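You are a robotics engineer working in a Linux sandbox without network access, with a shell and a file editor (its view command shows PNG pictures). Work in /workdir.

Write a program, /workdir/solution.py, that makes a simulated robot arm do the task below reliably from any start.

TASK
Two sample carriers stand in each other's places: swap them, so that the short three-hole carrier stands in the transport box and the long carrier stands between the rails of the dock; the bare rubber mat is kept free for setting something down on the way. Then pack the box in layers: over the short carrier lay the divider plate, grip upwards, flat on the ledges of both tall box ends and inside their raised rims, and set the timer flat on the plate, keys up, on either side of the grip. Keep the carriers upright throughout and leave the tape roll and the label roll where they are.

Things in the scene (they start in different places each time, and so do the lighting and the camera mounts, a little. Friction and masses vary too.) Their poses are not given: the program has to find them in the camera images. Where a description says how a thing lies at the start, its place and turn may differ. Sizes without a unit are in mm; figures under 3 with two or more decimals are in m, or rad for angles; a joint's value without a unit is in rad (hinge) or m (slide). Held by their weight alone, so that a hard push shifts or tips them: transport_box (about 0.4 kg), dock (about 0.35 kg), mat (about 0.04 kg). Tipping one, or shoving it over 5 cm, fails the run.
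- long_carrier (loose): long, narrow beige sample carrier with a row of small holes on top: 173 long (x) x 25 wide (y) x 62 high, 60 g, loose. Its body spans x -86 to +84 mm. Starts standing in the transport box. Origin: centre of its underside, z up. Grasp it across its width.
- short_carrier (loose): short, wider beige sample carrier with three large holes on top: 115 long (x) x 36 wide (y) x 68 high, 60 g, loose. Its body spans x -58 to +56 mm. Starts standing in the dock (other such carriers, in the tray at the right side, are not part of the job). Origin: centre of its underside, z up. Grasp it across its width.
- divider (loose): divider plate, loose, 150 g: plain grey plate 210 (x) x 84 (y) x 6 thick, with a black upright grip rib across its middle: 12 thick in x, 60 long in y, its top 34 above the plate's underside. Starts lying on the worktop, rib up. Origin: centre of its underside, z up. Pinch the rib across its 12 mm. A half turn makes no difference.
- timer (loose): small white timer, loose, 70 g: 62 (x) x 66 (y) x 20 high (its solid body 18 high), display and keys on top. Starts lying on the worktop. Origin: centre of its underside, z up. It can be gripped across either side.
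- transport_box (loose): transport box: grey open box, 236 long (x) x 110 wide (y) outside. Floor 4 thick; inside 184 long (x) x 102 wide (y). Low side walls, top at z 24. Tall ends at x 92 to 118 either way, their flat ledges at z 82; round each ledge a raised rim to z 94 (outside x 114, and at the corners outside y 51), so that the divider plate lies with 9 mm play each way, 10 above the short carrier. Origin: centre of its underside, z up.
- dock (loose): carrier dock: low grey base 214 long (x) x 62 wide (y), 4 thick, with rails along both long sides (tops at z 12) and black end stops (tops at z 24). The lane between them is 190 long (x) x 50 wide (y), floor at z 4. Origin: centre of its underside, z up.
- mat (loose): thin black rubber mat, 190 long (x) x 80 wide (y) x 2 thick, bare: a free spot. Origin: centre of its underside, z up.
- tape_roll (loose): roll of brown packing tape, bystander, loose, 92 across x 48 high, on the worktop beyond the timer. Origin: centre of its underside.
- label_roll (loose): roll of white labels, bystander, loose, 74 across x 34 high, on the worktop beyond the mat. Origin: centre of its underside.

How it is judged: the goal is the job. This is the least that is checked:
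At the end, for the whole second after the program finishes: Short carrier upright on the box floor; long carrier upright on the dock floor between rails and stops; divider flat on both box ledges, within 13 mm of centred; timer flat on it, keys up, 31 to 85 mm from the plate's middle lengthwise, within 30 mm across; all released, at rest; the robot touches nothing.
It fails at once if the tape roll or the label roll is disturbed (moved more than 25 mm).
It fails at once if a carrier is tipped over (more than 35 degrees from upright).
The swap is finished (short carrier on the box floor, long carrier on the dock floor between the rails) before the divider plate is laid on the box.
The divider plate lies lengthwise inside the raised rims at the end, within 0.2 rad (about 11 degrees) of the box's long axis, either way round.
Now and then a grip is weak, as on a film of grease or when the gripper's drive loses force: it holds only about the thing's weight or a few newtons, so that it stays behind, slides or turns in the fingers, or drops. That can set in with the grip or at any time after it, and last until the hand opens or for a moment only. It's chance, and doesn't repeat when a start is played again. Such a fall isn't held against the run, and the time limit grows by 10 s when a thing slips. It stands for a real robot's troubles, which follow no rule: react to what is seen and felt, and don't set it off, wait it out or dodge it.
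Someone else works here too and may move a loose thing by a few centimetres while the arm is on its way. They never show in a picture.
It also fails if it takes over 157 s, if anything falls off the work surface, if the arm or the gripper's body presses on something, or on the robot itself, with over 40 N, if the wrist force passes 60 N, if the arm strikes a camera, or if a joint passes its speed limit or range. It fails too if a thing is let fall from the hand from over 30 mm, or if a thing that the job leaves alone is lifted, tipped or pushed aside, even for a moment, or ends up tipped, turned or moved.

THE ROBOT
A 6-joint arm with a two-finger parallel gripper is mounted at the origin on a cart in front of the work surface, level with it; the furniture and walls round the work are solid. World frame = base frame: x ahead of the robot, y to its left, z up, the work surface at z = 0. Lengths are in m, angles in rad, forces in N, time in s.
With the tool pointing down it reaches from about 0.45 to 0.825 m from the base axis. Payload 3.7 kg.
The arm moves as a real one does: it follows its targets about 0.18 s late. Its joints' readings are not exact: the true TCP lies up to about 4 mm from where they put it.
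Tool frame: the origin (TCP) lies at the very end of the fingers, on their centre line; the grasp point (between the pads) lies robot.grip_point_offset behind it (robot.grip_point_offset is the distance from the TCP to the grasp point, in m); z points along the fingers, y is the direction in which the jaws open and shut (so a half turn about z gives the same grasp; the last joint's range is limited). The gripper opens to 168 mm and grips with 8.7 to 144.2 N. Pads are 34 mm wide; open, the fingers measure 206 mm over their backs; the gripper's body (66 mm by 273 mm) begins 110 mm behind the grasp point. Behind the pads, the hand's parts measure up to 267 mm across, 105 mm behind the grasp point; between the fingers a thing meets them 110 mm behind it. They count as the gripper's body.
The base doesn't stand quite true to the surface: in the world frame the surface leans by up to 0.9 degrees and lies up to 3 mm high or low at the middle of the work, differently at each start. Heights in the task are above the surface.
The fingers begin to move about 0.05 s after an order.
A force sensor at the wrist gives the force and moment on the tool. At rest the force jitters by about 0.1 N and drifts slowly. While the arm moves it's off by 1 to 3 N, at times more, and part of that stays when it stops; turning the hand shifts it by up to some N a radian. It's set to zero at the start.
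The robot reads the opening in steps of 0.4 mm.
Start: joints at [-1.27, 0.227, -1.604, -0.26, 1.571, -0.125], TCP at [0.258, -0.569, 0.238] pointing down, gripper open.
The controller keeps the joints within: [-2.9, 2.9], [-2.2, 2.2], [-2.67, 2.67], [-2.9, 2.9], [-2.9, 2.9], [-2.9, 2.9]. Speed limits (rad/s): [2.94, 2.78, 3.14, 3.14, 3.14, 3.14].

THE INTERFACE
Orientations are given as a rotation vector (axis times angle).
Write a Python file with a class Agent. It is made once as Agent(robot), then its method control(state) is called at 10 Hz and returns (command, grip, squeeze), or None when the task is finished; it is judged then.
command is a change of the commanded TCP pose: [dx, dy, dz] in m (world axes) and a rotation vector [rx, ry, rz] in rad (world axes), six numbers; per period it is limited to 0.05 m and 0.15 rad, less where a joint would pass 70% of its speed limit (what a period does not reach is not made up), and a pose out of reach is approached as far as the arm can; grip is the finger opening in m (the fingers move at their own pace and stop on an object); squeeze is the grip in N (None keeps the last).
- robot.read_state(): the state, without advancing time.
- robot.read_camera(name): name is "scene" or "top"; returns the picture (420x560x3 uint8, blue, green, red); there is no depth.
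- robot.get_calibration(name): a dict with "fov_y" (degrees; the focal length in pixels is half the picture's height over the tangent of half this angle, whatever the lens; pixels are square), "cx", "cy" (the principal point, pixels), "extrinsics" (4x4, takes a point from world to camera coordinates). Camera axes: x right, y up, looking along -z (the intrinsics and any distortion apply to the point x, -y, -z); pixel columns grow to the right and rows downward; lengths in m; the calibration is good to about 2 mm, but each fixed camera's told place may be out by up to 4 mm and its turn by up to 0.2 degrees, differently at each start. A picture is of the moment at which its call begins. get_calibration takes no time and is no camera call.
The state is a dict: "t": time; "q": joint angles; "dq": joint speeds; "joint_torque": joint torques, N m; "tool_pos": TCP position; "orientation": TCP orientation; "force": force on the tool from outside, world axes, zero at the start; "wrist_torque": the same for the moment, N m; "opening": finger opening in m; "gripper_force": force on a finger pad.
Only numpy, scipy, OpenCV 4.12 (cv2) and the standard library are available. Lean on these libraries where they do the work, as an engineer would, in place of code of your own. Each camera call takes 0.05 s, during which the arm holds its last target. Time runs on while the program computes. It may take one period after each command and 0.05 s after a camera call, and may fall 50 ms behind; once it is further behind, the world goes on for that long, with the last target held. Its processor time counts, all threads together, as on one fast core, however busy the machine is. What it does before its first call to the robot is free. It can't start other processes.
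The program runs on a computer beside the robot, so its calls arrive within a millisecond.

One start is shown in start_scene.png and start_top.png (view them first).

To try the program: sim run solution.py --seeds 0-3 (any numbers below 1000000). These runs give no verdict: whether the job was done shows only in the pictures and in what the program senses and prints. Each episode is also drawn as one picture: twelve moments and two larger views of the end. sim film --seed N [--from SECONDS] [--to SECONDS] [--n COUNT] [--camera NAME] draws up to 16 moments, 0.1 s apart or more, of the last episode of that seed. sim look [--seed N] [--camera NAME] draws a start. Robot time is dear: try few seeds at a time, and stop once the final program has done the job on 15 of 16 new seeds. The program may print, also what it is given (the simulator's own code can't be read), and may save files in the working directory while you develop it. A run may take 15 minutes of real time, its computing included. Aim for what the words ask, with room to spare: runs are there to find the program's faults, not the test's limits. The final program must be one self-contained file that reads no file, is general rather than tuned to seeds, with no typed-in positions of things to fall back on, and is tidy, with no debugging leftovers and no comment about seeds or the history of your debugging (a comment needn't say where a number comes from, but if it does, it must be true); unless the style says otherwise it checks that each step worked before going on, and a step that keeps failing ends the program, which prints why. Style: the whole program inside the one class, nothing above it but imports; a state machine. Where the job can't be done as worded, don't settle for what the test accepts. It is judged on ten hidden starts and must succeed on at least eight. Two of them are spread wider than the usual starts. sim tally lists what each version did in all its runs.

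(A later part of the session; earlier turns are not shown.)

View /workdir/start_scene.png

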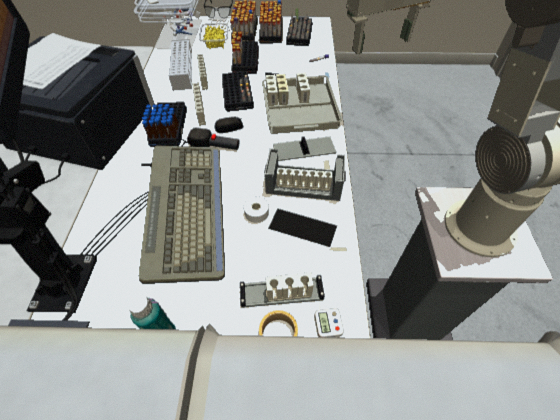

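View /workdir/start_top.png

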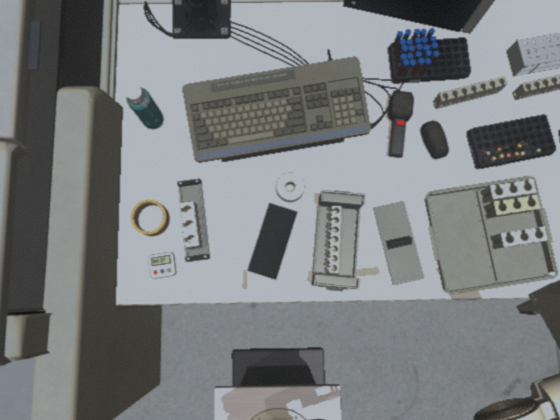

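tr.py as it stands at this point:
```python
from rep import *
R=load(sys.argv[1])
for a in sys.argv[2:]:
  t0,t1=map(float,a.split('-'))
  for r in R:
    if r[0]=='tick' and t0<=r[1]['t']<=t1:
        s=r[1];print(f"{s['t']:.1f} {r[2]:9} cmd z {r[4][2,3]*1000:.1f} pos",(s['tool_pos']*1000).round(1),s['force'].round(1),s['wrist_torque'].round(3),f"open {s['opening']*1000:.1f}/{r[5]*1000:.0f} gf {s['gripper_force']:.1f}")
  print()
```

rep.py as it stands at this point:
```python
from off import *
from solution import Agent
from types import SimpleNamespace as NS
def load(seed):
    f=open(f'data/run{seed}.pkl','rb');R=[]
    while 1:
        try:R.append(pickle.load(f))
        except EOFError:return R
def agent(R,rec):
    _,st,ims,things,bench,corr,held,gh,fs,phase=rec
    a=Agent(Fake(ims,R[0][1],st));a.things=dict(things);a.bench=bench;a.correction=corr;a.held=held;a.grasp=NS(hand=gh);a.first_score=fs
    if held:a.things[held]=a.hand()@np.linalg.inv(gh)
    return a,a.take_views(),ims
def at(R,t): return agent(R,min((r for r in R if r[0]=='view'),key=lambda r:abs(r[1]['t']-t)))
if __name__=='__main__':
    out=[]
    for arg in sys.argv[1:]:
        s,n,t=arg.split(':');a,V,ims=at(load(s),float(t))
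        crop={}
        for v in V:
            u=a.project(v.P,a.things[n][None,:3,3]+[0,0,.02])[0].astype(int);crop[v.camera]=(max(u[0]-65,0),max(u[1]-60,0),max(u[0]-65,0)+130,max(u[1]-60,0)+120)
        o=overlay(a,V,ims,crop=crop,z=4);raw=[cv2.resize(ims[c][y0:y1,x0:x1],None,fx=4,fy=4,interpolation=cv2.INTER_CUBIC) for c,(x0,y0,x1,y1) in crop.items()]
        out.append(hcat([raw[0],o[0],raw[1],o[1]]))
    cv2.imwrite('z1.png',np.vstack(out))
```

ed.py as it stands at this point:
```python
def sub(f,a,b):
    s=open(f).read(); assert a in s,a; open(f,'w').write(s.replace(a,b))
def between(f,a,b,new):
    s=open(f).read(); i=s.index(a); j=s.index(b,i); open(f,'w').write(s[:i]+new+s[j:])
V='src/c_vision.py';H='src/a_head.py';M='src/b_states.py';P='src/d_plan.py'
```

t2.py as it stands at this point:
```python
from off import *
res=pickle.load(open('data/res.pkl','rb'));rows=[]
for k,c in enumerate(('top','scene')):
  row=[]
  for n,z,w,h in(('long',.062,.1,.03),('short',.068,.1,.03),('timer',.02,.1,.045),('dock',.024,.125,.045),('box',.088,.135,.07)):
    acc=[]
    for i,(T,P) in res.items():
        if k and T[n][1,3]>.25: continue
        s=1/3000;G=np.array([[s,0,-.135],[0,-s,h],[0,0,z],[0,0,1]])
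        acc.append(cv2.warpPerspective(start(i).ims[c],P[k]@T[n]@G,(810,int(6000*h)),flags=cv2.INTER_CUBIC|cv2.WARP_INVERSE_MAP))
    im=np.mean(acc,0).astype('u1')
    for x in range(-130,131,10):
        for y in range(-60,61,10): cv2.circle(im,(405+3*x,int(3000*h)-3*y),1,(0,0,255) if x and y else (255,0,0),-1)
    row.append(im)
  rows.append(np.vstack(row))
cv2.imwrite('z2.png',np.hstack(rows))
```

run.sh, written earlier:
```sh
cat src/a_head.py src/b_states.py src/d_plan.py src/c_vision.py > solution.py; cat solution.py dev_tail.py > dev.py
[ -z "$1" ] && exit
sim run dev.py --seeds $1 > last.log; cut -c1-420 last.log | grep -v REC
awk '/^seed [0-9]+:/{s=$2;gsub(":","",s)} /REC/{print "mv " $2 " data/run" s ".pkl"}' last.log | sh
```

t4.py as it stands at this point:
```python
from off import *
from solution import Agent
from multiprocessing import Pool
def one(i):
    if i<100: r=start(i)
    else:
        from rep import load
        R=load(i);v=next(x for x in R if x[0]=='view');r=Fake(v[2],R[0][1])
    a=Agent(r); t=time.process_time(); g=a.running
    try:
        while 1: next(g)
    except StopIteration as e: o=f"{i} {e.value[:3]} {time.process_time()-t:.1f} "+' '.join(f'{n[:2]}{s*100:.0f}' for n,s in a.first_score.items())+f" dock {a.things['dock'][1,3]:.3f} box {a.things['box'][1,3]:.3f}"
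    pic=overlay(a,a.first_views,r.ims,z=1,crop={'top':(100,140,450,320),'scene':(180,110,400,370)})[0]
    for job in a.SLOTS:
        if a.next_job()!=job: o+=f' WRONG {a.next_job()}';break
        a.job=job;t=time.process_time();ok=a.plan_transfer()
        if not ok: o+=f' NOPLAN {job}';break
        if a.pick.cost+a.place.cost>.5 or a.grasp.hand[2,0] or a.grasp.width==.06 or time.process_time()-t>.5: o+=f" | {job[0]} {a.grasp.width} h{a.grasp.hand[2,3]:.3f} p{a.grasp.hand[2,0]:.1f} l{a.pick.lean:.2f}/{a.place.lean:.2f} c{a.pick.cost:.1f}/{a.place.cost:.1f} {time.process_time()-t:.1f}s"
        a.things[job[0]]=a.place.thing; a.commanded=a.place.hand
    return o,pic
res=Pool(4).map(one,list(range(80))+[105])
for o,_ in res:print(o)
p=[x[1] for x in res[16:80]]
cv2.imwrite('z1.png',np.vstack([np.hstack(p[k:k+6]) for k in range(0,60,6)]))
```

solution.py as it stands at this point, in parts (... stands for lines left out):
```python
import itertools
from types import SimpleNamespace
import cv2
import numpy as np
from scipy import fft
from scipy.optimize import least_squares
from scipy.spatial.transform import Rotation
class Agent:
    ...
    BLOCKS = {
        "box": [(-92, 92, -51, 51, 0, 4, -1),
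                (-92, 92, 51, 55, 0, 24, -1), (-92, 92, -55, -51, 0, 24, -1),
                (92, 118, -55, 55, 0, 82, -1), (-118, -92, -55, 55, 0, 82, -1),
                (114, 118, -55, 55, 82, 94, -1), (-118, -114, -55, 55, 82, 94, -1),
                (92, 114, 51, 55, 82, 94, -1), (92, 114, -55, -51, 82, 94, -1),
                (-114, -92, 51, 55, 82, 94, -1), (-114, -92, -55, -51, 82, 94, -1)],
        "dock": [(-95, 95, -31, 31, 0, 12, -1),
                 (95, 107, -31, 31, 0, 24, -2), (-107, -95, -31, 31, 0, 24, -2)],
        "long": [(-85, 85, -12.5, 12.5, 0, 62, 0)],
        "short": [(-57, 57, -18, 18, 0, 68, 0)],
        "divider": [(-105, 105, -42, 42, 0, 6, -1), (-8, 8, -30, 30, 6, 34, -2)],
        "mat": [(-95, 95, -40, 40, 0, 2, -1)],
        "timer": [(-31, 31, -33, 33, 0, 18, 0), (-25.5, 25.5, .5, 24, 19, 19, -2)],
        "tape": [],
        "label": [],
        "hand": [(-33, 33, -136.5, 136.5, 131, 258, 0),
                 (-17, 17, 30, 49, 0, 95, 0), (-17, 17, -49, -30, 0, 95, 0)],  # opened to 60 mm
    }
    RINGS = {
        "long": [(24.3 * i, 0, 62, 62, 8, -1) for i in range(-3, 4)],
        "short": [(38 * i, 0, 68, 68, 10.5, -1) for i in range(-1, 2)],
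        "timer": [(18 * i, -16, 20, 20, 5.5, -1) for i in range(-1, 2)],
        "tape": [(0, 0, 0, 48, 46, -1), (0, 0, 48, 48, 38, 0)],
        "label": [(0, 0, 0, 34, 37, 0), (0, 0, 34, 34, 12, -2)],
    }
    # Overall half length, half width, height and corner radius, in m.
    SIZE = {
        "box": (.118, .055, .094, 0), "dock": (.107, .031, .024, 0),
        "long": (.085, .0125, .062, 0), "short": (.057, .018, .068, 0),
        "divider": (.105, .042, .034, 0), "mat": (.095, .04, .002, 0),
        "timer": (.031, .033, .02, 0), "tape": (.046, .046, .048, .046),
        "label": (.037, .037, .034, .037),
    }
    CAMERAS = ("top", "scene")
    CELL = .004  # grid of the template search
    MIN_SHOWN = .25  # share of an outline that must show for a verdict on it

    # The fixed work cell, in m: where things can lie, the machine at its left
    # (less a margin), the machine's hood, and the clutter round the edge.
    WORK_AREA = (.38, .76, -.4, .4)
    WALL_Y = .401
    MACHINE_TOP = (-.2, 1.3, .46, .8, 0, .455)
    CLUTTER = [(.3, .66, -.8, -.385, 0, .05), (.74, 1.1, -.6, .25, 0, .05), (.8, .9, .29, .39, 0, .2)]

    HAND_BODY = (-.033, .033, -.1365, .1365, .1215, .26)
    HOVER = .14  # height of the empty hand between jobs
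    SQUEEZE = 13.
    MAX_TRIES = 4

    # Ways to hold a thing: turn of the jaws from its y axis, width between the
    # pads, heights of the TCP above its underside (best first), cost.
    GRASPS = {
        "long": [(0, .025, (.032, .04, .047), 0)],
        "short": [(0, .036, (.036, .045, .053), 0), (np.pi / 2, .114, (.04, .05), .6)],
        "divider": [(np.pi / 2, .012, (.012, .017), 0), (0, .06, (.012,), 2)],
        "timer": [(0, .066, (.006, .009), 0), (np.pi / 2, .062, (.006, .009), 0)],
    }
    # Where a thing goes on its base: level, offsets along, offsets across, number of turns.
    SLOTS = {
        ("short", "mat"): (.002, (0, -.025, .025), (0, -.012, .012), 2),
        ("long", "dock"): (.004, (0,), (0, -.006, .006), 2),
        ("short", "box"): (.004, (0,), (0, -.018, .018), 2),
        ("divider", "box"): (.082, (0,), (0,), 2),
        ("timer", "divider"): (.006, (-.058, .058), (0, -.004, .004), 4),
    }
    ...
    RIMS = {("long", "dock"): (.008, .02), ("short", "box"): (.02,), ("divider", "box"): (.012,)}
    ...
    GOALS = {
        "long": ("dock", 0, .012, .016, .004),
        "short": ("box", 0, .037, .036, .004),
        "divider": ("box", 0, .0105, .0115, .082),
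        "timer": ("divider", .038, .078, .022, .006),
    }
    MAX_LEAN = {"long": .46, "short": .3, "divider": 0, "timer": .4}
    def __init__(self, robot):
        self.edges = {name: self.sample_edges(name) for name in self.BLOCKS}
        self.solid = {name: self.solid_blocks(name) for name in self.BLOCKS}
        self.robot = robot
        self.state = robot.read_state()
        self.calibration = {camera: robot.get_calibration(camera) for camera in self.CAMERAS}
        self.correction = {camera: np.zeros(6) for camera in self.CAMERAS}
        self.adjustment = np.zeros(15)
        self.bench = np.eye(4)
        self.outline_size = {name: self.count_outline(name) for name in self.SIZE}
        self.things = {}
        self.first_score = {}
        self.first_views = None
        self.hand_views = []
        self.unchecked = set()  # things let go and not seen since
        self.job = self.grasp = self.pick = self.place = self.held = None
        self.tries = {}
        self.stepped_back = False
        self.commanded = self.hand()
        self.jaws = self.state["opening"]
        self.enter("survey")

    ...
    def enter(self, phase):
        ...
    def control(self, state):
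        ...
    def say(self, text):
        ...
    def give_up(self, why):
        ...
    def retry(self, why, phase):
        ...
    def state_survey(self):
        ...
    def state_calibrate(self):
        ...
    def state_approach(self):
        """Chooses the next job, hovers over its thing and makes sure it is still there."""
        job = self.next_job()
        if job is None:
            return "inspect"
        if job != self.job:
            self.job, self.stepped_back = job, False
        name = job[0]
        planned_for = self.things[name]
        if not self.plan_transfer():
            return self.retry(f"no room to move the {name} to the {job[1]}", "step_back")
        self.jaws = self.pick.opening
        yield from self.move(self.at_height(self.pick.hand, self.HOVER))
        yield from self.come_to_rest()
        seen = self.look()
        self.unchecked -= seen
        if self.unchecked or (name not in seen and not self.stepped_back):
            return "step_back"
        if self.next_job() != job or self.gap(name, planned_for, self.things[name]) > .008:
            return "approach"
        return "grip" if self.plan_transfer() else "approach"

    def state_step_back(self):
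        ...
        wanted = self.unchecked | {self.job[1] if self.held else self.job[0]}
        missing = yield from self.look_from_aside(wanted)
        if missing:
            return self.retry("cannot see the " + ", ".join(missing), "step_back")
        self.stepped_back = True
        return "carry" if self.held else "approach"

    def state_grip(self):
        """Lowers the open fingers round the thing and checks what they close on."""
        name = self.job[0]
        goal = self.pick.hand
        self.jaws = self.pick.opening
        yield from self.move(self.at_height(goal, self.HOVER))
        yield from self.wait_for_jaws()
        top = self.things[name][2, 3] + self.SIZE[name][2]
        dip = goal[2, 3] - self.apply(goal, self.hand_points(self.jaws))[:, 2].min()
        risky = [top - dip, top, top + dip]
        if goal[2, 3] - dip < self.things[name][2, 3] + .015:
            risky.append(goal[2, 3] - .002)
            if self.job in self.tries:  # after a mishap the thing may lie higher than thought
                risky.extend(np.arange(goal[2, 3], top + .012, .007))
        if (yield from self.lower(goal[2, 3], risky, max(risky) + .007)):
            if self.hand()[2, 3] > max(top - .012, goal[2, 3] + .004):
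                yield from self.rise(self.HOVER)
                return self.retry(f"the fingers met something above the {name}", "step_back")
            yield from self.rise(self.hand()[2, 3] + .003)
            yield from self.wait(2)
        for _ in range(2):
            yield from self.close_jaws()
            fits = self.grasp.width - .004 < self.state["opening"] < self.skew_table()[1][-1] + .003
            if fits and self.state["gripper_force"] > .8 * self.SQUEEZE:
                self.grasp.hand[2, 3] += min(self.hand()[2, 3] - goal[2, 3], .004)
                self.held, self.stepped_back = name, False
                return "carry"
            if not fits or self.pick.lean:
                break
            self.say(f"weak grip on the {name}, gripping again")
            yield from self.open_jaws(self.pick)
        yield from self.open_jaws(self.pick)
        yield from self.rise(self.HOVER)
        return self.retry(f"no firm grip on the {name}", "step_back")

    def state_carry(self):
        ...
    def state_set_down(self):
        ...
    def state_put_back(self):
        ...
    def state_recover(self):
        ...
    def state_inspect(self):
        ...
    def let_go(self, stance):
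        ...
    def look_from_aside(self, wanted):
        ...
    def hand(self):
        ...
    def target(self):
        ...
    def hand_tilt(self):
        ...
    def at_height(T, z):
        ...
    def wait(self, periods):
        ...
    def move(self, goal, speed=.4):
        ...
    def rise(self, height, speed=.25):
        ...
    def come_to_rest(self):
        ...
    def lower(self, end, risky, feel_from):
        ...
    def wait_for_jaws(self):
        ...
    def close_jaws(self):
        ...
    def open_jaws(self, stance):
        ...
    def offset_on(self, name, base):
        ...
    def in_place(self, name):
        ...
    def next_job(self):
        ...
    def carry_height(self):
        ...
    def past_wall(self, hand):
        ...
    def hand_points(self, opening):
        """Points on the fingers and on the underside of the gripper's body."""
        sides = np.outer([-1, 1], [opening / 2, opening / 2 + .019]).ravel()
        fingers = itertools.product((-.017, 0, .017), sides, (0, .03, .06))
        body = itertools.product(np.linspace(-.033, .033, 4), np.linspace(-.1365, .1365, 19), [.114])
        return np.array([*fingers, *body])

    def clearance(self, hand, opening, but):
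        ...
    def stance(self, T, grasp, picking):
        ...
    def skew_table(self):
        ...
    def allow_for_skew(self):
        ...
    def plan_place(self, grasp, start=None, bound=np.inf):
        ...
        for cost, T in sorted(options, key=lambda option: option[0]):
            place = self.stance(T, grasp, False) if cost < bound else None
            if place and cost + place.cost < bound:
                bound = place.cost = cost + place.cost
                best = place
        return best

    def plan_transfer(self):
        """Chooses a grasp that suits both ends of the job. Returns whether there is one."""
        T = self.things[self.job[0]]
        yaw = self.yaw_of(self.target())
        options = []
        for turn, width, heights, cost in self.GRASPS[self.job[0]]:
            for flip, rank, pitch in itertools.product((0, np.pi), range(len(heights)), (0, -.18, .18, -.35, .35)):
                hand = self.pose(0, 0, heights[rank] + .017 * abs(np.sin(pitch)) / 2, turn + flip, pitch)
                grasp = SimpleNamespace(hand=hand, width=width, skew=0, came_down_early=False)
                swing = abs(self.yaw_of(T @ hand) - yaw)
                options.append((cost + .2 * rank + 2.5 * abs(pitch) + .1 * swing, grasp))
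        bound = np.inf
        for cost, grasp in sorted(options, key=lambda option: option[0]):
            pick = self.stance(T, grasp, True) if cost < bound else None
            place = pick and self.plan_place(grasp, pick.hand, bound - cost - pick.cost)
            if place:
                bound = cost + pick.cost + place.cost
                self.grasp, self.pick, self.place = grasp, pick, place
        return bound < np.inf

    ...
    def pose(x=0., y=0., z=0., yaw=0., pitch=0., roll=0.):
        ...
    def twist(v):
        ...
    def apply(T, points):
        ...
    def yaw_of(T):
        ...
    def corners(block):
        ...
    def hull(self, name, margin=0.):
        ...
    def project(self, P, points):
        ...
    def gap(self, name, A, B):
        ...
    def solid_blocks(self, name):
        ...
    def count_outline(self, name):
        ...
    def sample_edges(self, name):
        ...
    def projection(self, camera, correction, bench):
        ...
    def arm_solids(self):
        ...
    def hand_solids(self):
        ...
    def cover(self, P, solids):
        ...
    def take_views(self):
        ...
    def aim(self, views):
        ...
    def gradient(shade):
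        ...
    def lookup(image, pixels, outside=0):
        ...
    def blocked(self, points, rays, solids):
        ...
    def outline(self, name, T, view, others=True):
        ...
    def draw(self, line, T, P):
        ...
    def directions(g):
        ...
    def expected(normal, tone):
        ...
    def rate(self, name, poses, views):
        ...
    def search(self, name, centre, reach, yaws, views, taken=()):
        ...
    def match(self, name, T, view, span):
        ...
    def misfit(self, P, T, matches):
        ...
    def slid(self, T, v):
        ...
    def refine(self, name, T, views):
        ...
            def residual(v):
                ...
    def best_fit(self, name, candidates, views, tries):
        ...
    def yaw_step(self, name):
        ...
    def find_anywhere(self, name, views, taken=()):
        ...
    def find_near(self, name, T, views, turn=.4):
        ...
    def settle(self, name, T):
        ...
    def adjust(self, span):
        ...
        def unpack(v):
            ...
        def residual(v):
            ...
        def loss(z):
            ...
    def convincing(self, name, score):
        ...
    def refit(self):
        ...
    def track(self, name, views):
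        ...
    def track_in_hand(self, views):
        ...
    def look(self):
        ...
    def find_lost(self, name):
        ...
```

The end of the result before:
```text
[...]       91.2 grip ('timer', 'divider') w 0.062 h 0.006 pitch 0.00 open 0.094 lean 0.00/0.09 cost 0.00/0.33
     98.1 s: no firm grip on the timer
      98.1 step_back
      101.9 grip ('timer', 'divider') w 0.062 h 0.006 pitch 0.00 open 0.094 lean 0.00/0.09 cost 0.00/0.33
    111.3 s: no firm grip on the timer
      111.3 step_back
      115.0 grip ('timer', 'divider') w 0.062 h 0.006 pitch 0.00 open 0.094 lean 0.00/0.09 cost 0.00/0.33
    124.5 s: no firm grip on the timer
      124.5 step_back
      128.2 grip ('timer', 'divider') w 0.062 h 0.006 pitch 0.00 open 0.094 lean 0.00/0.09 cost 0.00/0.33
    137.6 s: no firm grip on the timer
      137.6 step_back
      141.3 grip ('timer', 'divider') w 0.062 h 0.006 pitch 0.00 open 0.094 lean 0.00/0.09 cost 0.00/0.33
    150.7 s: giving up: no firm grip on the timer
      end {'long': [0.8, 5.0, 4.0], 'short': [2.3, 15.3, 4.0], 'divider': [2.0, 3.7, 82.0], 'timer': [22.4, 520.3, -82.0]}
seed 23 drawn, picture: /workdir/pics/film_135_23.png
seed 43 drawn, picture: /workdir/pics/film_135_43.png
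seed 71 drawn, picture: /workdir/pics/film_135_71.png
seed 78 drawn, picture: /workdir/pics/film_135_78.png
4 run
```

```bash
cd /workdir; export OMP_NUM_THREADS=1 OPENBLAS_NUM_THREADS=1; python3 tr.py 23 33.3-34.2 35.6-37.2| cut -c1-140;  python3 tr.py 78 33.1-34.0 35.2-36.6 84.9-85.1| cut -c1-140; python3 tr.py 71 35.4-37.2 | cut -c1-140;python3 tr.py 43 31.0-33.6 | cut -c1-140
python3 - <<'E'
from rep import *
for s,t in((23,27.5),(78,25.8),(71,27.7),(43,23.5)):
    a,V,ims=at(load(s),t);print(s,(np.linalg.solve(a.things['box'],a.things['long'])[:3,3]*1000).round(1),a.things['box'][:2,3],a.yaw_of(a.things['box']),a.yaw_of(a.things['long']))
E
sim film --seed 23 --from 32 --to 37.5 --n 9 --camera scene
```

```text
33.4 grip      cmd z 44.7 pos [627.5 310.9  51.5] [-2.   2.1 -0. ] [-0.947 -0.365  0.051] open 99.5/99 gf 0.0
33.5 grip      cmd z 44.1 pos [627.3 310.9  48. ] [-1.6  1.4  0.2] [-0.954 -0.361  0.049] open 99.5/99 gf 0.0
33.6 grip      cmd z 43.6 pos [627.4 310.9  46.3] [-1.4  1.9  0.5] [-0.945 -0.365  0.047] open 99.5/99 gf 0.0
33.7 grip      cmd z 43.1 pos [627.6 310.9  45.6] [-2.5  1.7  2.3] [-0.837  0.107  0.101] open 99.5/99 gf 0.8
33.8 grip      cmd z 45.4 pos [627.9 311.   45.4] [-3.9  1.3  5.1] [-0.808  0.525  0.155] open 99.5/99 gf 2.1
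33.9 grip      cmd z 45.4 pos [628.  311.1  45.2] [-4.7  0.9  7. ] [-0.819  0.804  0.186] open 99.5/99 gf 3.4
34.0 grip      cmd z 45.4 pos [628.  311.1  45.3] [-3.9  1.3  5.9] [-0.854  0.563  0.156] open 99.5/99 gf 2.7
34.1 grip      cmd z 46.9 pos [627.8 311.   45.5] [-1.4  1.5  3. ] [-0.853 -0.216  0.06 ] open 99.5/99 gf 1.2
34.2 grip      cmd z 48.5 pos [627.6 310.9  45.7] [-0.9  1.8  1.4] [-0.854 -0.522  0.026] open 99.5/99 gf 0.4

35.7 grip      cmd z 48.5 pos [627.9 310.9  49.6] [-1.6  1.3  0.6] [-0.855 -0.369  0.047] open 42.3/34 gf 0.2
35.8 grip      cmd z 48.5 pos [627.9 310.9  49.6] [-1.7  1.3  0.8] [-0.818 -0.367  0.052] open 37.0/29 gf 0.3
35.9 grip      cmd z 48.5 pos [627.9 310.9  49.6] [-1.8  1.2  0.9] [-0.86  -0.346  0.049] open 32.2/24 gf 0.2
36.0 grip      cmd z 48.5 pos [627.9 310.9  49.6] [-1.9  2.1  1.8] [-0.622 -0.211  0.03 ] open 29.5/19 gf 12.0
36.1 grip      cmd z 48.5 pos [627.9 310.9  49.6] [-1.7  1.8  1.7] [-0.666 -0.244  0.025] open 29.5/14 gf 12.0
36.2 grip      cmd z 48.5 pos [627.9 310.9  49.6] [-1.6  1.6  1.6] [-0.67  -0.236  0.025] open 29.5/0 gf 12.0
36.3 grip      cmd z 48.5 pos [627.9 310.9  49.6] [-1.5  1.5  1.7] [-0.674 -0.247  0.028] open 29.5/0 gf 12.0
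36.4 carry     cmd z 53.1 pos [627.9 310.9  49.6] [-1.8  1.5  1.7] [-0.678 -0.251  0.029] open 29.5/0 gf 12.0
36.5 carry     cmd z 65.0 pos [627.8 310.9  49.6] [-1.   1.5  0.2] [-0.867 -0.423  0.018] open 29.5/0 gf 11.9
36.6 carry     cmd z 82.0 pos [626.8 310.5  51. ] [-1.6  0.9 -1.8] [-1.072 -0.401  0.06 ] open 29.5/0 gf 11.8
36.7 carry     cmd z 101.4 pos [626.5 310.4  58.2] [-0.9  1.  -3.3] [-1.086 -0.41   0.058] open 29.5/0 gf 11.8
36.8 carry     cmd z 120.8 pos [627.3 310.5  72.5] [-1.5 -0.1 -1.6] [-1.047 -0.406  0.049] open 29.5/0 gf 11.8
36.9 carry     cmd z 137.7 pos [628.1 310.7  90.7] [-0.7  2.1 -1.1] [-1.019 -0.398  0.041] open 29.5/0 gf 11.8
37.0 carry     cmd z 149.7 pos [628.7 310.8 110.1] [-0.6  0.7 -0.6] [-1.004 -0.379  0.045] open 29.5/0 gf 11.8
37.1 carry     cmd z 154.2 pos [629.1 310.9 128.5] [-0.5  1.7 -0.1] [-0.963 -0.355  0.045] open 29.5/0 gf 11.8
37.2 carry     cmd z 154.2 pos [629.5 311.  143.6] [-1.6  1.1  2.4] [-0.95  -0.342  0.049] open 29.5/0 gf 11.8

33.2 grip      cmd z 43.3 pos [592.  297.2  48.7] [-1.9  1.1  0.6] [-0.738 -0.027 -0.024] open 81.2/81 gf 0.0
33.3 grip      cmd z 39.3 pos [592.1 297.2  48.2] [-2.   0.8  1.2] [-0.737 -0.01  -0.023] open 81.2/81 gf 0.0
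33.4 grip      cmd z 38.4 pos [592.5 297.3  46.4] [-1.8  1.1  1.8] [-0.725 -0.032 -0.016] open 81.2/81 gf 0.0
33.5 grip      cmd z 38.4 pos [592.1 297.3  42.5] [-1.7  0.9  0.8] [-0.745 -0.02  -0.042] open 81.2/81 gf 0.0
33.6 grip      cmd z 39.4 pos [591.6 297.2  39.4] [-5.8 -0.  12.5] [-0.681  1.141  0.094] open 81.2/81 gf 6.1
33.7 grip      cmd z 39.4 pos [592.2 297.4  39.4] [-5.3 -0.6 10.3] [-0.826  0.892  0.084] open 81.2/81 gf 4.6
33.8 grip      cmd z 39.4 pos [592.2 297.4  39.4] [-5.2 -0.7 10.1] [-0.834  0.888  0.096] open 81.2/81 gf 4.7
33.9 grip      cmd z 40.9 pos [592.2 297.4  39.4] [-5.5 -0.5  9.6] [-0.839  0.884  0.08 ] open 81.2/81 gf 4.4
34.0 grip      cmd z 42.4 pos [592.2 297.4  39.5] [-4.3 -0.1  6.2] [-0.819  0.601  0.047] open 81.2/81 gf 2.9

35.3 grip      cmd z 42.4 pos [592.  297.3  43. ] [-1.8  0.9  0.4] [-0.716 -0.03  -0.035] open 34.0/26 gf 0.1
35.4 grip      cmd z 42.4 pos [592.  297.3  43.1] [-1.7  0.6  2.1] [-0.77  -0.024 -0.025] open 30.3/21 gf 12.1
35.5 grip      cmd z 42.4 pos [592.1 297.3  43.1] [-1.7  0.7  1. ] [-0.79  -0.027 -0.014] open 30.3/16 gf 11.9
35.6 grip      cmd z 42.4 pos [592.1 297.3  43.1] [-1.6  0.5  1. ] [-0.779 -0.047 -0.027] open 30.3/0 gf 11.9
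35.7 grip      cmd z 42.4 pos [592.1 297.3  43.1] [-1.6  0.6  0.9] [-0.784 -0.044 -0.025] open 30.3/0 gf 11.9
35.8 carry     cmd z 47.3 pos [592.1 297.3  43.1] [-1.8  0.6  1. ] [-0.77  -0.029 -0.024] open 30.3/0 gf 11.9
35.9 carry     cmd z 60.1 pos [591.9 297.3  43.1] [-0.9  0.7 -0.2] [-0.772 -0.109 -0.044] open 30.3/0 gf 11.7
36.0 carry     cmd z 78.1 pos [591.  297.1  44.8] [-1.6  0.6 -1.2] [-0.841 -0.048 -0.04 ] open 29.9/0 gf 11.8
36.1 carry     cmd z 98.8 pos [590.5 297.   52.4] [-1.9  2.1 -2.6] [-0.854 -0.058 -0.015] open 29.9/0 gf 11.8
36.2 carry     cmd z 119.6 pos [591.1 297.1  67.3] [-1.8  2.5  0.2] [-0.816 -0.077 -0.036] open 29.9/0 gf 11.8
36.3 carry     cmd z 137.6 pos [591.9 297.2  86.5] [-0.7  1.   1.1] [-0.796 -0.033 -0.032] open 29.9/0 gf 11.8
36.4 carry     cmd z 150.4 pos [592.5 297.2 107.3] [-1.8  0.   0.8] [-0.774 -0.037 -0.017] open 29.9/0 gf 11.8
36.5 carry     cmd z 155.3 pos [593.  297.1 127.2] [-1.5  0.4  0.2] [-0.761 -0.035 -0.027] open 29.9/0 gf 11.8
36.6 carry     cmd z 155.2 pos [593.3 297.  143.4] [-2.3  0.8  1.3] [-0.752 -0.035 -0.006] open 29.9/0 gf 11.8

85.0 grip      cmd z -0.7 pos [ 4.849e+02 -3.342e+02 -1.000e-01] [-0.3 -1.3 -0.2] [-0.037  0.025 -0.021] open 71.4/64 gf 0.0
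85.0 grip      cmd z -0.7 pos [ 4.849e+02 -3.342e+02 -1.000e-01] [-0.2 -1.4 -0.3] [-0.03   0.036 -0.009] open 66.6/59 gf 0.1

35.5 grip      cmd z 33.2 pos [632.9 303.1  37.3] [0.5 0.6 0.2] [-0.761 -0.029 -0.013] open 71.4/71 gf 0.0
35.6 grip      cmd z 33.2 pos [632.2 303.   34.1] [0.5 1.3 0.3] [-0.78  -0.003  0.003] open 71.4/71 gf 0.0
35.7 grip      cmd z 33.2 pos [632.4 303.   33.6] [-0.2  0.8  0.2] [-0.784 -0.015  0.002] open 71.4/66 gf 0.0
35.8 grip      cmd z 33.2 pos [632.6 303.1  33.8] [-0.1  1.   0.4] [-0.764 -0.024  0.007] open 68.8/61 gf 0.0
35.9 grip      cmd z 33.2 pos [632.7 303.1  33.8] [0.3 0.9 0.2] [-0.747 -0.028  0.01 ] open 64.0/56 gf 0.0
36.0 grip      cmd z 33.2 pos [632.7 303.1  33.8] [0.3 1.  0.2] [-0.747 -0.02   0.016] open 59.1/51 gf 0.0
36.1 grip      cmd z 33.2 pos [632.7 303.1  33.9] [0.2 1.  0.2] [-0.747 -0.021  0.   ] open 53.9/46 gf 0.0
36.2 grip      cmd z 33.2 pos [632.7 303.1  33.9] [0.4 1.  0.4] [-0.694 -0.034  0.006] open 49.0/41 gf 0.1
36.3 grip      cmd z 33.2 pos [632.7 303.1  33.9] [0.2 0.8 0.2] [-0.704 -0.02   0.003] open 44.1/36 gf 0.1
36.4 grip      cmd z 33.2 pos [632.7 303.1  33.9] [0.1 0.6 0.2] [-0.712 -0.015  0.008] open 38.9/31 gf 0.1
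36.5 grip      cmd z 33.2 pos [632.7 303.1  33.9] [0.3 0.6 0.3] [-0.718 -0.01   0.008] open 34.0/26 gf 0.1
36.6 grip      cmd z 33.2 pos [632.8 303.1  33.9] [0.1 0.2 1.8] [-0.791 -0.057 -0.022] open 31.8/21 gf 10.6
36.7 grip      cmd z 33.2 pos [632.8 303.1  34. ] [-0.   0.2  0.5] [-0.814  0.01  -0.007] open 31.8/16 gf 10.3
36.8 grip      cmd z 33.2 pos [632.8 303.1  34. ] [-0.   0.5  0.4] [-0.813  0.018 -0.004] open 31.8/0 gf 10.3
36.9 grip      cmd z 33.2 pos [632.8 303.1  34. ] [-0.1  0.3  0.5] [-0.816  0.004 -0.005] open 31.8/0 gf 10.3
37.0 grip      cmd z 33.2 pos [632.8 303.1  34. ] [-0.   0.4  0.3] [-0.822  0.011  0.007] open 31.8/39 gf 10.3
37.1 grip      cmd z 33.2 pos [632.8 303.1  34. ] [-0.   0.5  0.2] [-0.772  0.004  0.002] open 34.8/39 gf 0.0
37.2 grip      cmd z 33.6 pos [632.8 303.1  34. ] [ 0.   0.6 -0. ] [-0.772 -0.014 -0.004] open 38.5/39 gf 0.0

31.0 grip      cmd z 41.2 pos [575.1 288.8  50. ] [-1.6  0.2  0.5] [-0.584 -0.04  -0.01 ] open 73.3/73 gf 0.0
31.1 grip      cmd z 37.2 pos [575.4 288.9  48.3] [-1.2  0.2  1.1] [-0.594 -0.057 -0.02 ] open 73.3/73 gf 0.0
31.2 grip      cmd z 35.9 pos [575.1 288.8  44.4] [-0.9 -0.   0.1] [-0.576 -0.042 -0.002] open 73.3/73 gf 0.0
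31.3 grip      cmd z 35.9 pos [574.7 288.7  39.9] [-0.5  0.8  0.3] [-0.584 -0.029 -0.001] open 73.3/73 gf 0.0
31.4 grip      cmd z 35.9 pos [574.4 288.6  36.9] [-0.7  0.2 -0.4] [-0.584 -0.048 -0.002] open 73.3/73 gf 0.0
31.5 grip      cmd z 35.9 pos [574.6 288.7  36.2] [-1.  -0.1 -0.1] [-0.583 -0.038 -0.001] open 73.3/68 gf 0.0
31.6 grip      cmd z 35.9 pos [574.9 288.8  36.4] [-1.   0.   0.4] [-0.57  -0.055 -0.002] open 70.7/63 gf 0.0
31.7 grip      cmd z 35.9 pos [575.  288.8  36.5] [-0.9 -0.2  0.3] [-0.577 -0.043 -0.003] open 65.8/58 gf 0.0
31.8 grip      cmd z 35.9 pos [575.  288.8  36.5] [-1.1 -0.3  0.4] [-0.569 -0.037 -0.004] open 61.0/53 gf 0.0
31.9 grip      cmd z 35.9 pos [575.1 288.8  36.6] [-1.2 -0.2  0.1] [-0.577 -0.051 -0.001] open 56.1/48 gf 0.0
32.0 grip      cmd z 35.9 pos [575.1 288.8  36.6] [-1.2 -0.3  0.2] [-0.578 -0.044 -0.003] open 50.9/43 gf 0.0
32.1 grip      cmd z 35.9 pos [575.1 288.8  36.6] [-1.1 -0.2  0.2] [-0.576 -0.044 -0.006] open 46.0/38 gf 0.0
32.2 grip      cmd z 35.9 pos [575.1 288.8  36.6] [-0.9 -0.3  0.3] [-0.591 -0.055 -0.005] open 41.1/33 gf 0.0
32.3 grip      cmd z 35.9 pos [575.1 288.8  36.6] [-1.1 -0.4  0.4] [-0.55  -0.051  0.002] open 35.9/28 gf 0.1
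32.4 grip      cmd z 35.9 pos [575.1 288.8  36.6] [-1.1 -0.2  0.3] [-0.554 -0.029  0.004] open 31.0/23 gf 0.1
32.5 grip      cmd z 35.9 pos [575.1 288.8  36.6] [-1.4 -0.3  1.6] [-0.626  0.021  0.008] open 29.2/18 gf 12.0
32.6 grip      cmd z 35.9 pos [575.1 288.8  36.6] [-1.6 -0.5  1.7] [-0.605  0.012  0.014] open 29.2/13 gf 12.0
32.7 grip      cmd z 35.9 pos [575.1 288.8  36.6] [-1.3 -0.3  2.1] [-0.556  0.013  0.001] open 29.2/0 gf 12.1
32.8 grip      cmd z 35.9 pos [575.1 288.8  36.6] [-1.2 -0.2  3.3] [-0.456  0.     0.005] open 29.2/0 gf 12.1
32.9 carry     cmd z 40.8 pos [575.1 288.8  36.6] [-1.5 -0.3  3.4] [-0.445 -0.005 -0.005] open 29.2/0 gf 12.2
33.0 carry     cmd z 53.7 pos [575.1 288.8  36.6] [-0.4  0.1  2.8] [-0.416 -0.281 -0.037] open 29.2/0 gf 12.1
33.1 carry     cmd z 71.9 pos [573.7 288.5  37.3] [-1.2  0.1 -0.4] [-0.665 -0.191 -0.039] open 28.4/0 gf 12.1
33.2 carry     cmd z 92.8 pos [572.2 288.1  44.2] [-1.4 -0.6 -2.6] [-0.683 -0.017 -0.001] open 26.2/0 gf 12.3
33.3 carry     cmd z 113.7 pos [573.1 288.3  59.5] [-0.6  0.2 -0.8] [-0.631 -0.089 -0.009] open 26.2/0 gf 12.3
33.4 carry     cmd z 131.9 pos [574.1 288.6  78.9] [-0.8  0.1 -1.3] [-0.625 -0.072 -0.02 ] open 26.2/0 gf 12.3
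33.5 carry     cmd z 144.8 pos [574.8 288.7  99.9] [-0.7 -0.1 -0.7] [-0.621 -0.034 -0.012] open 26.2/0 gf 12.3

23 [  0.5 -14.3   4. ] [0.62809841 0.30839737] 3.0245470404446952 2.986337056838213
78 [-1.5  5.2  4. ] [0.59267487 0.302087  ] 0.09924504249545887 0.1362084093625197
71 [-0.9 19.7  4. ] [0.6341656  0.29385636] 0.04054448966564517 0.03281341389386981
43 [ -2.3 -21.2   4. ] [0.57439212 0.27461653] -3.0372150625258874 -3.0688801352658985
picture: /workdir/pics/part_1_23.png
```

```bash
cd /workdir; export OMP_NUM_THREADS=1 OPENBLAS_NUM_THREADS=1
python3 - <<'E'
from ed import *
sub(H,'(-31, 31, -33, 33, 0, 18, 0)','(-33, 33, -31, 31, 0, 18, 0)')
sub(H,'"timer": (.031, .033,','"timer": (.033, .031,')
sub(H,'[(0, .066, (.006, .009), 0), (np.pi / 2, .062,','[(0, .062, (.006, .009), 0), (np.pi / 2, .066,')
sub(H,'-.8, -.385,','-.8, -.39,')
sub(P,'sides = np.outer([-1, 1], [opening / 2, opening / 2 + .019]).ravel()','sides = np.outer([-1, 1], opening / 2 + np.linspace(0, .019, 6)).ravel()')
sub(P,'''    def plan_transfer''','''    def plan_push(self):
        """A push that slides the long carrier across the box floor, away from the machine.

        The sides of both fingers do it, with the hand turned along the wall. Returns
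        None where the carrier can be gripped as it stands, or cannot be pushed."""
        box = self.things["box"]
        if box[1, 1] < 0:
            box = box @ self.pose(yaw=np.pi)
        carrier = np.linalg.solve(box, self.things["long"])
        x, y = carrier[:2, 3]
        half_width = self.SIZE["long"][1]
        wanted = max(-.034, self.WALL_Y - self.HAND_BODY[3] - .008 - box[1, 3])
        if self.job[0] != "long" or abs(x) > .02 or not wanted + .012 < y < .04:
            return None
        turn = np.copysign(np.pi / 2, self.yaw_of(self.target()))
        behind = y + half_width + .07 * abs(carrier[1, 0]) + .007
        start, end = (box @ self.pose(x, at + .017, .031, turn) for at in (behind, wanted + half_width))
        if self.past_wall(start) > 0 or self.clearance(start, .1, None) < .003:
            return None
        return SimpleNamespace(start=start, end=end, opening=.1, thing=box @ self.pose(x, wanted, .004))

    def plan_transfer''')
sub(M,'''        name = job[0]
        planned_for = self.things[name]
''','''        name = job[0]
        if self.pushes < 2 and self.plan_push():
            return "push"
        planned_for = self.things[name]
''')
sub(M,'''        self.tries = {}
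''','''        self.tries = {}
        self.pushes = 0
''')
sub(M,'''    def state_grip(self''','''    def state_push(self):
        """Slides the long carrier away from the machine, to where the hand has room for it."""
        push = self.plan_push()
        self.jaws = push.opening
        yield from self.move(self.at_height(push.start, self.HOVER))
        yield from self.come_to_rest()
        seen = self.look()
        self.unchecked -= seen
        if self.unchecked or ("long" not in seen and not self.stepped_back):
            return "step_back"
        push = self.plan_push()
        if push is None or self.next_job() != self.job:
            return "approach"
        self.pushes += 1
        yield from self.move(self.at_height(push.start, self.HOVER))
        top = self.things["long"][2, 3] + self.SIZE["long"][2]
        if (yield from self.lower(push.start[2, 3], [top], top + .007)):
            yield from self.rise(self.HOVER)
            return self.retry("the fingers met something beside the long carrier", "step_back")
        rest = self.state["force"][1]
        for T in self.move(push.end, .04):
            yield T
            if self.state["force"][1] - rest > 5:
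                break
        yield from self.wait(3)
        yield from self.move(self.pose(y=.004) @ self.target())
        yield from self.rise(self.HOVER)
        self.things["long"] = push.thing
        self.unchecked.add("long")
        self.unchecked -= self.look()
        self.stepped_back = False
        self.say("slid the long carrier away from the machine")
        return "approach"

    def state_grip(self''')
sub('t4.py',"        a.job=job;t=","        a.job=job;pu=a.plan_push()\n        if pu: a.things['long']=pu.thing;o+=' PUSH'\n        t=")
sub('t4.py',"    return o,pic","    return o,pic,(first,[v.P for v in a.first_views])")
sub('t4.py',"    for job in a.SLOTS","    first=dict(a.things)\n    for job in a.SLOTS")
sub('t4.py',"for o,_ in res:print(o)","for o,*_ in res:print(o)\npickle.dump({i:r[2] for i,r in enumerate(res[:80])},open('data/res.pkl','wb'))")
E
sh run.sh; python3 t4.py > t4.log; grep -E "NOPLAN|WRONG" t4.log; grep -E "PUSH|l0\.[0-9][1-9]/|l0\.[1-9]0/" t4.log | sed 's/ cal.* box/ box/'; python3 t2.py; python3 -c "
import cv2;cv2.imwrite('z2.png',cv2.resize(cv2.imread('z2.png')[360:630,200:1420],None,fx=1.6,fy=1.6))"
```

View /workdir/z2.png

```text
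10 box 0.299 PUSH | long 0.025 h0.032 p0.0 l0.03/0.00 c0.5/0.0 0.0s | timer 0.066 h0.006 p0.0 l0.00/0.20 c0.0/0.7 0.7s
14 box 0.270 PUSH
21 box 0.308 PUSH | long 0.025 h0.032 p0.0 l0.09/0.00 c1.4/0.0 0.0s | timer 0.066 h0.006 p0.0 l0.00/0.27 c0.2/0.8 0.4s
23 box 0.308 | long 0.025 h0.042 p-0.2 l0.32/0.00 c7.4/0.0 0.1s | timer 0.062 h0.006 p0.0 l0.00/0.26 c0.0/0.9 1.3s
27 box 0.306 PUSH | long 0.025 h0.032 p0.0 l0.06/0.00 c1.0/0.0 0.0s | timer 0.062 h0.006 p0.0 l0.00/0.26 c0.0/0.8 0.6s
43 box 0.276 PUSH
44 box 0.293 PUSH | timer 0.062 h0.006 p0.0 l0.00/0.18 c0.0/0.5 0.3s
45 box 0.282 PUSH | short 0.036 h0.036 p0.0 l0.00/0.03 c0.0/0.7 0.0s
53 box 0.296 PUSH | timer 0.062 h0.006 p0.0 l0.00/0.20 c0.0/0.7 0.4s
54 box 0.310 PUSH | long 0.025 h0.032 p0.0 l0.09/0.00 c1.4/0.0 0.0s | timer 0.062 h0.009 p0.0 l0.00/0.30 c0.9/0.6 0.6s
58 box 0.296 PUSH | timer 0.062 h0.006 p0.0 l0.00/0.21 c0.0/0.7 0.4s
63 box 0.310 PUSH | long 0.025 h0.032 p0.0 l0.07/0.00 c1.2/0.0 0.0s | timer 0.066 h0.006 p0.0 l0.00/0.29 c0.0/0.8 1.1s
65 box 0.307 PUSH | long 0.025 h0.032 p0.0 l0.07/0.00 c1.2/0.0 0.0s | timer 0.062 h0.006 p0.0 l0.00/0.26 c0.0/0.7 0.5s
71 box 0.294 PUSH
78 box 0.301 PUSH | long 0.025 h0.032 p0.0 l0.04/0.00 c0.7/0.0 0.0s | timer 0.066 h0.006 p0.0 l0.00/0.21 c0.0/0.9 0.7s
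```

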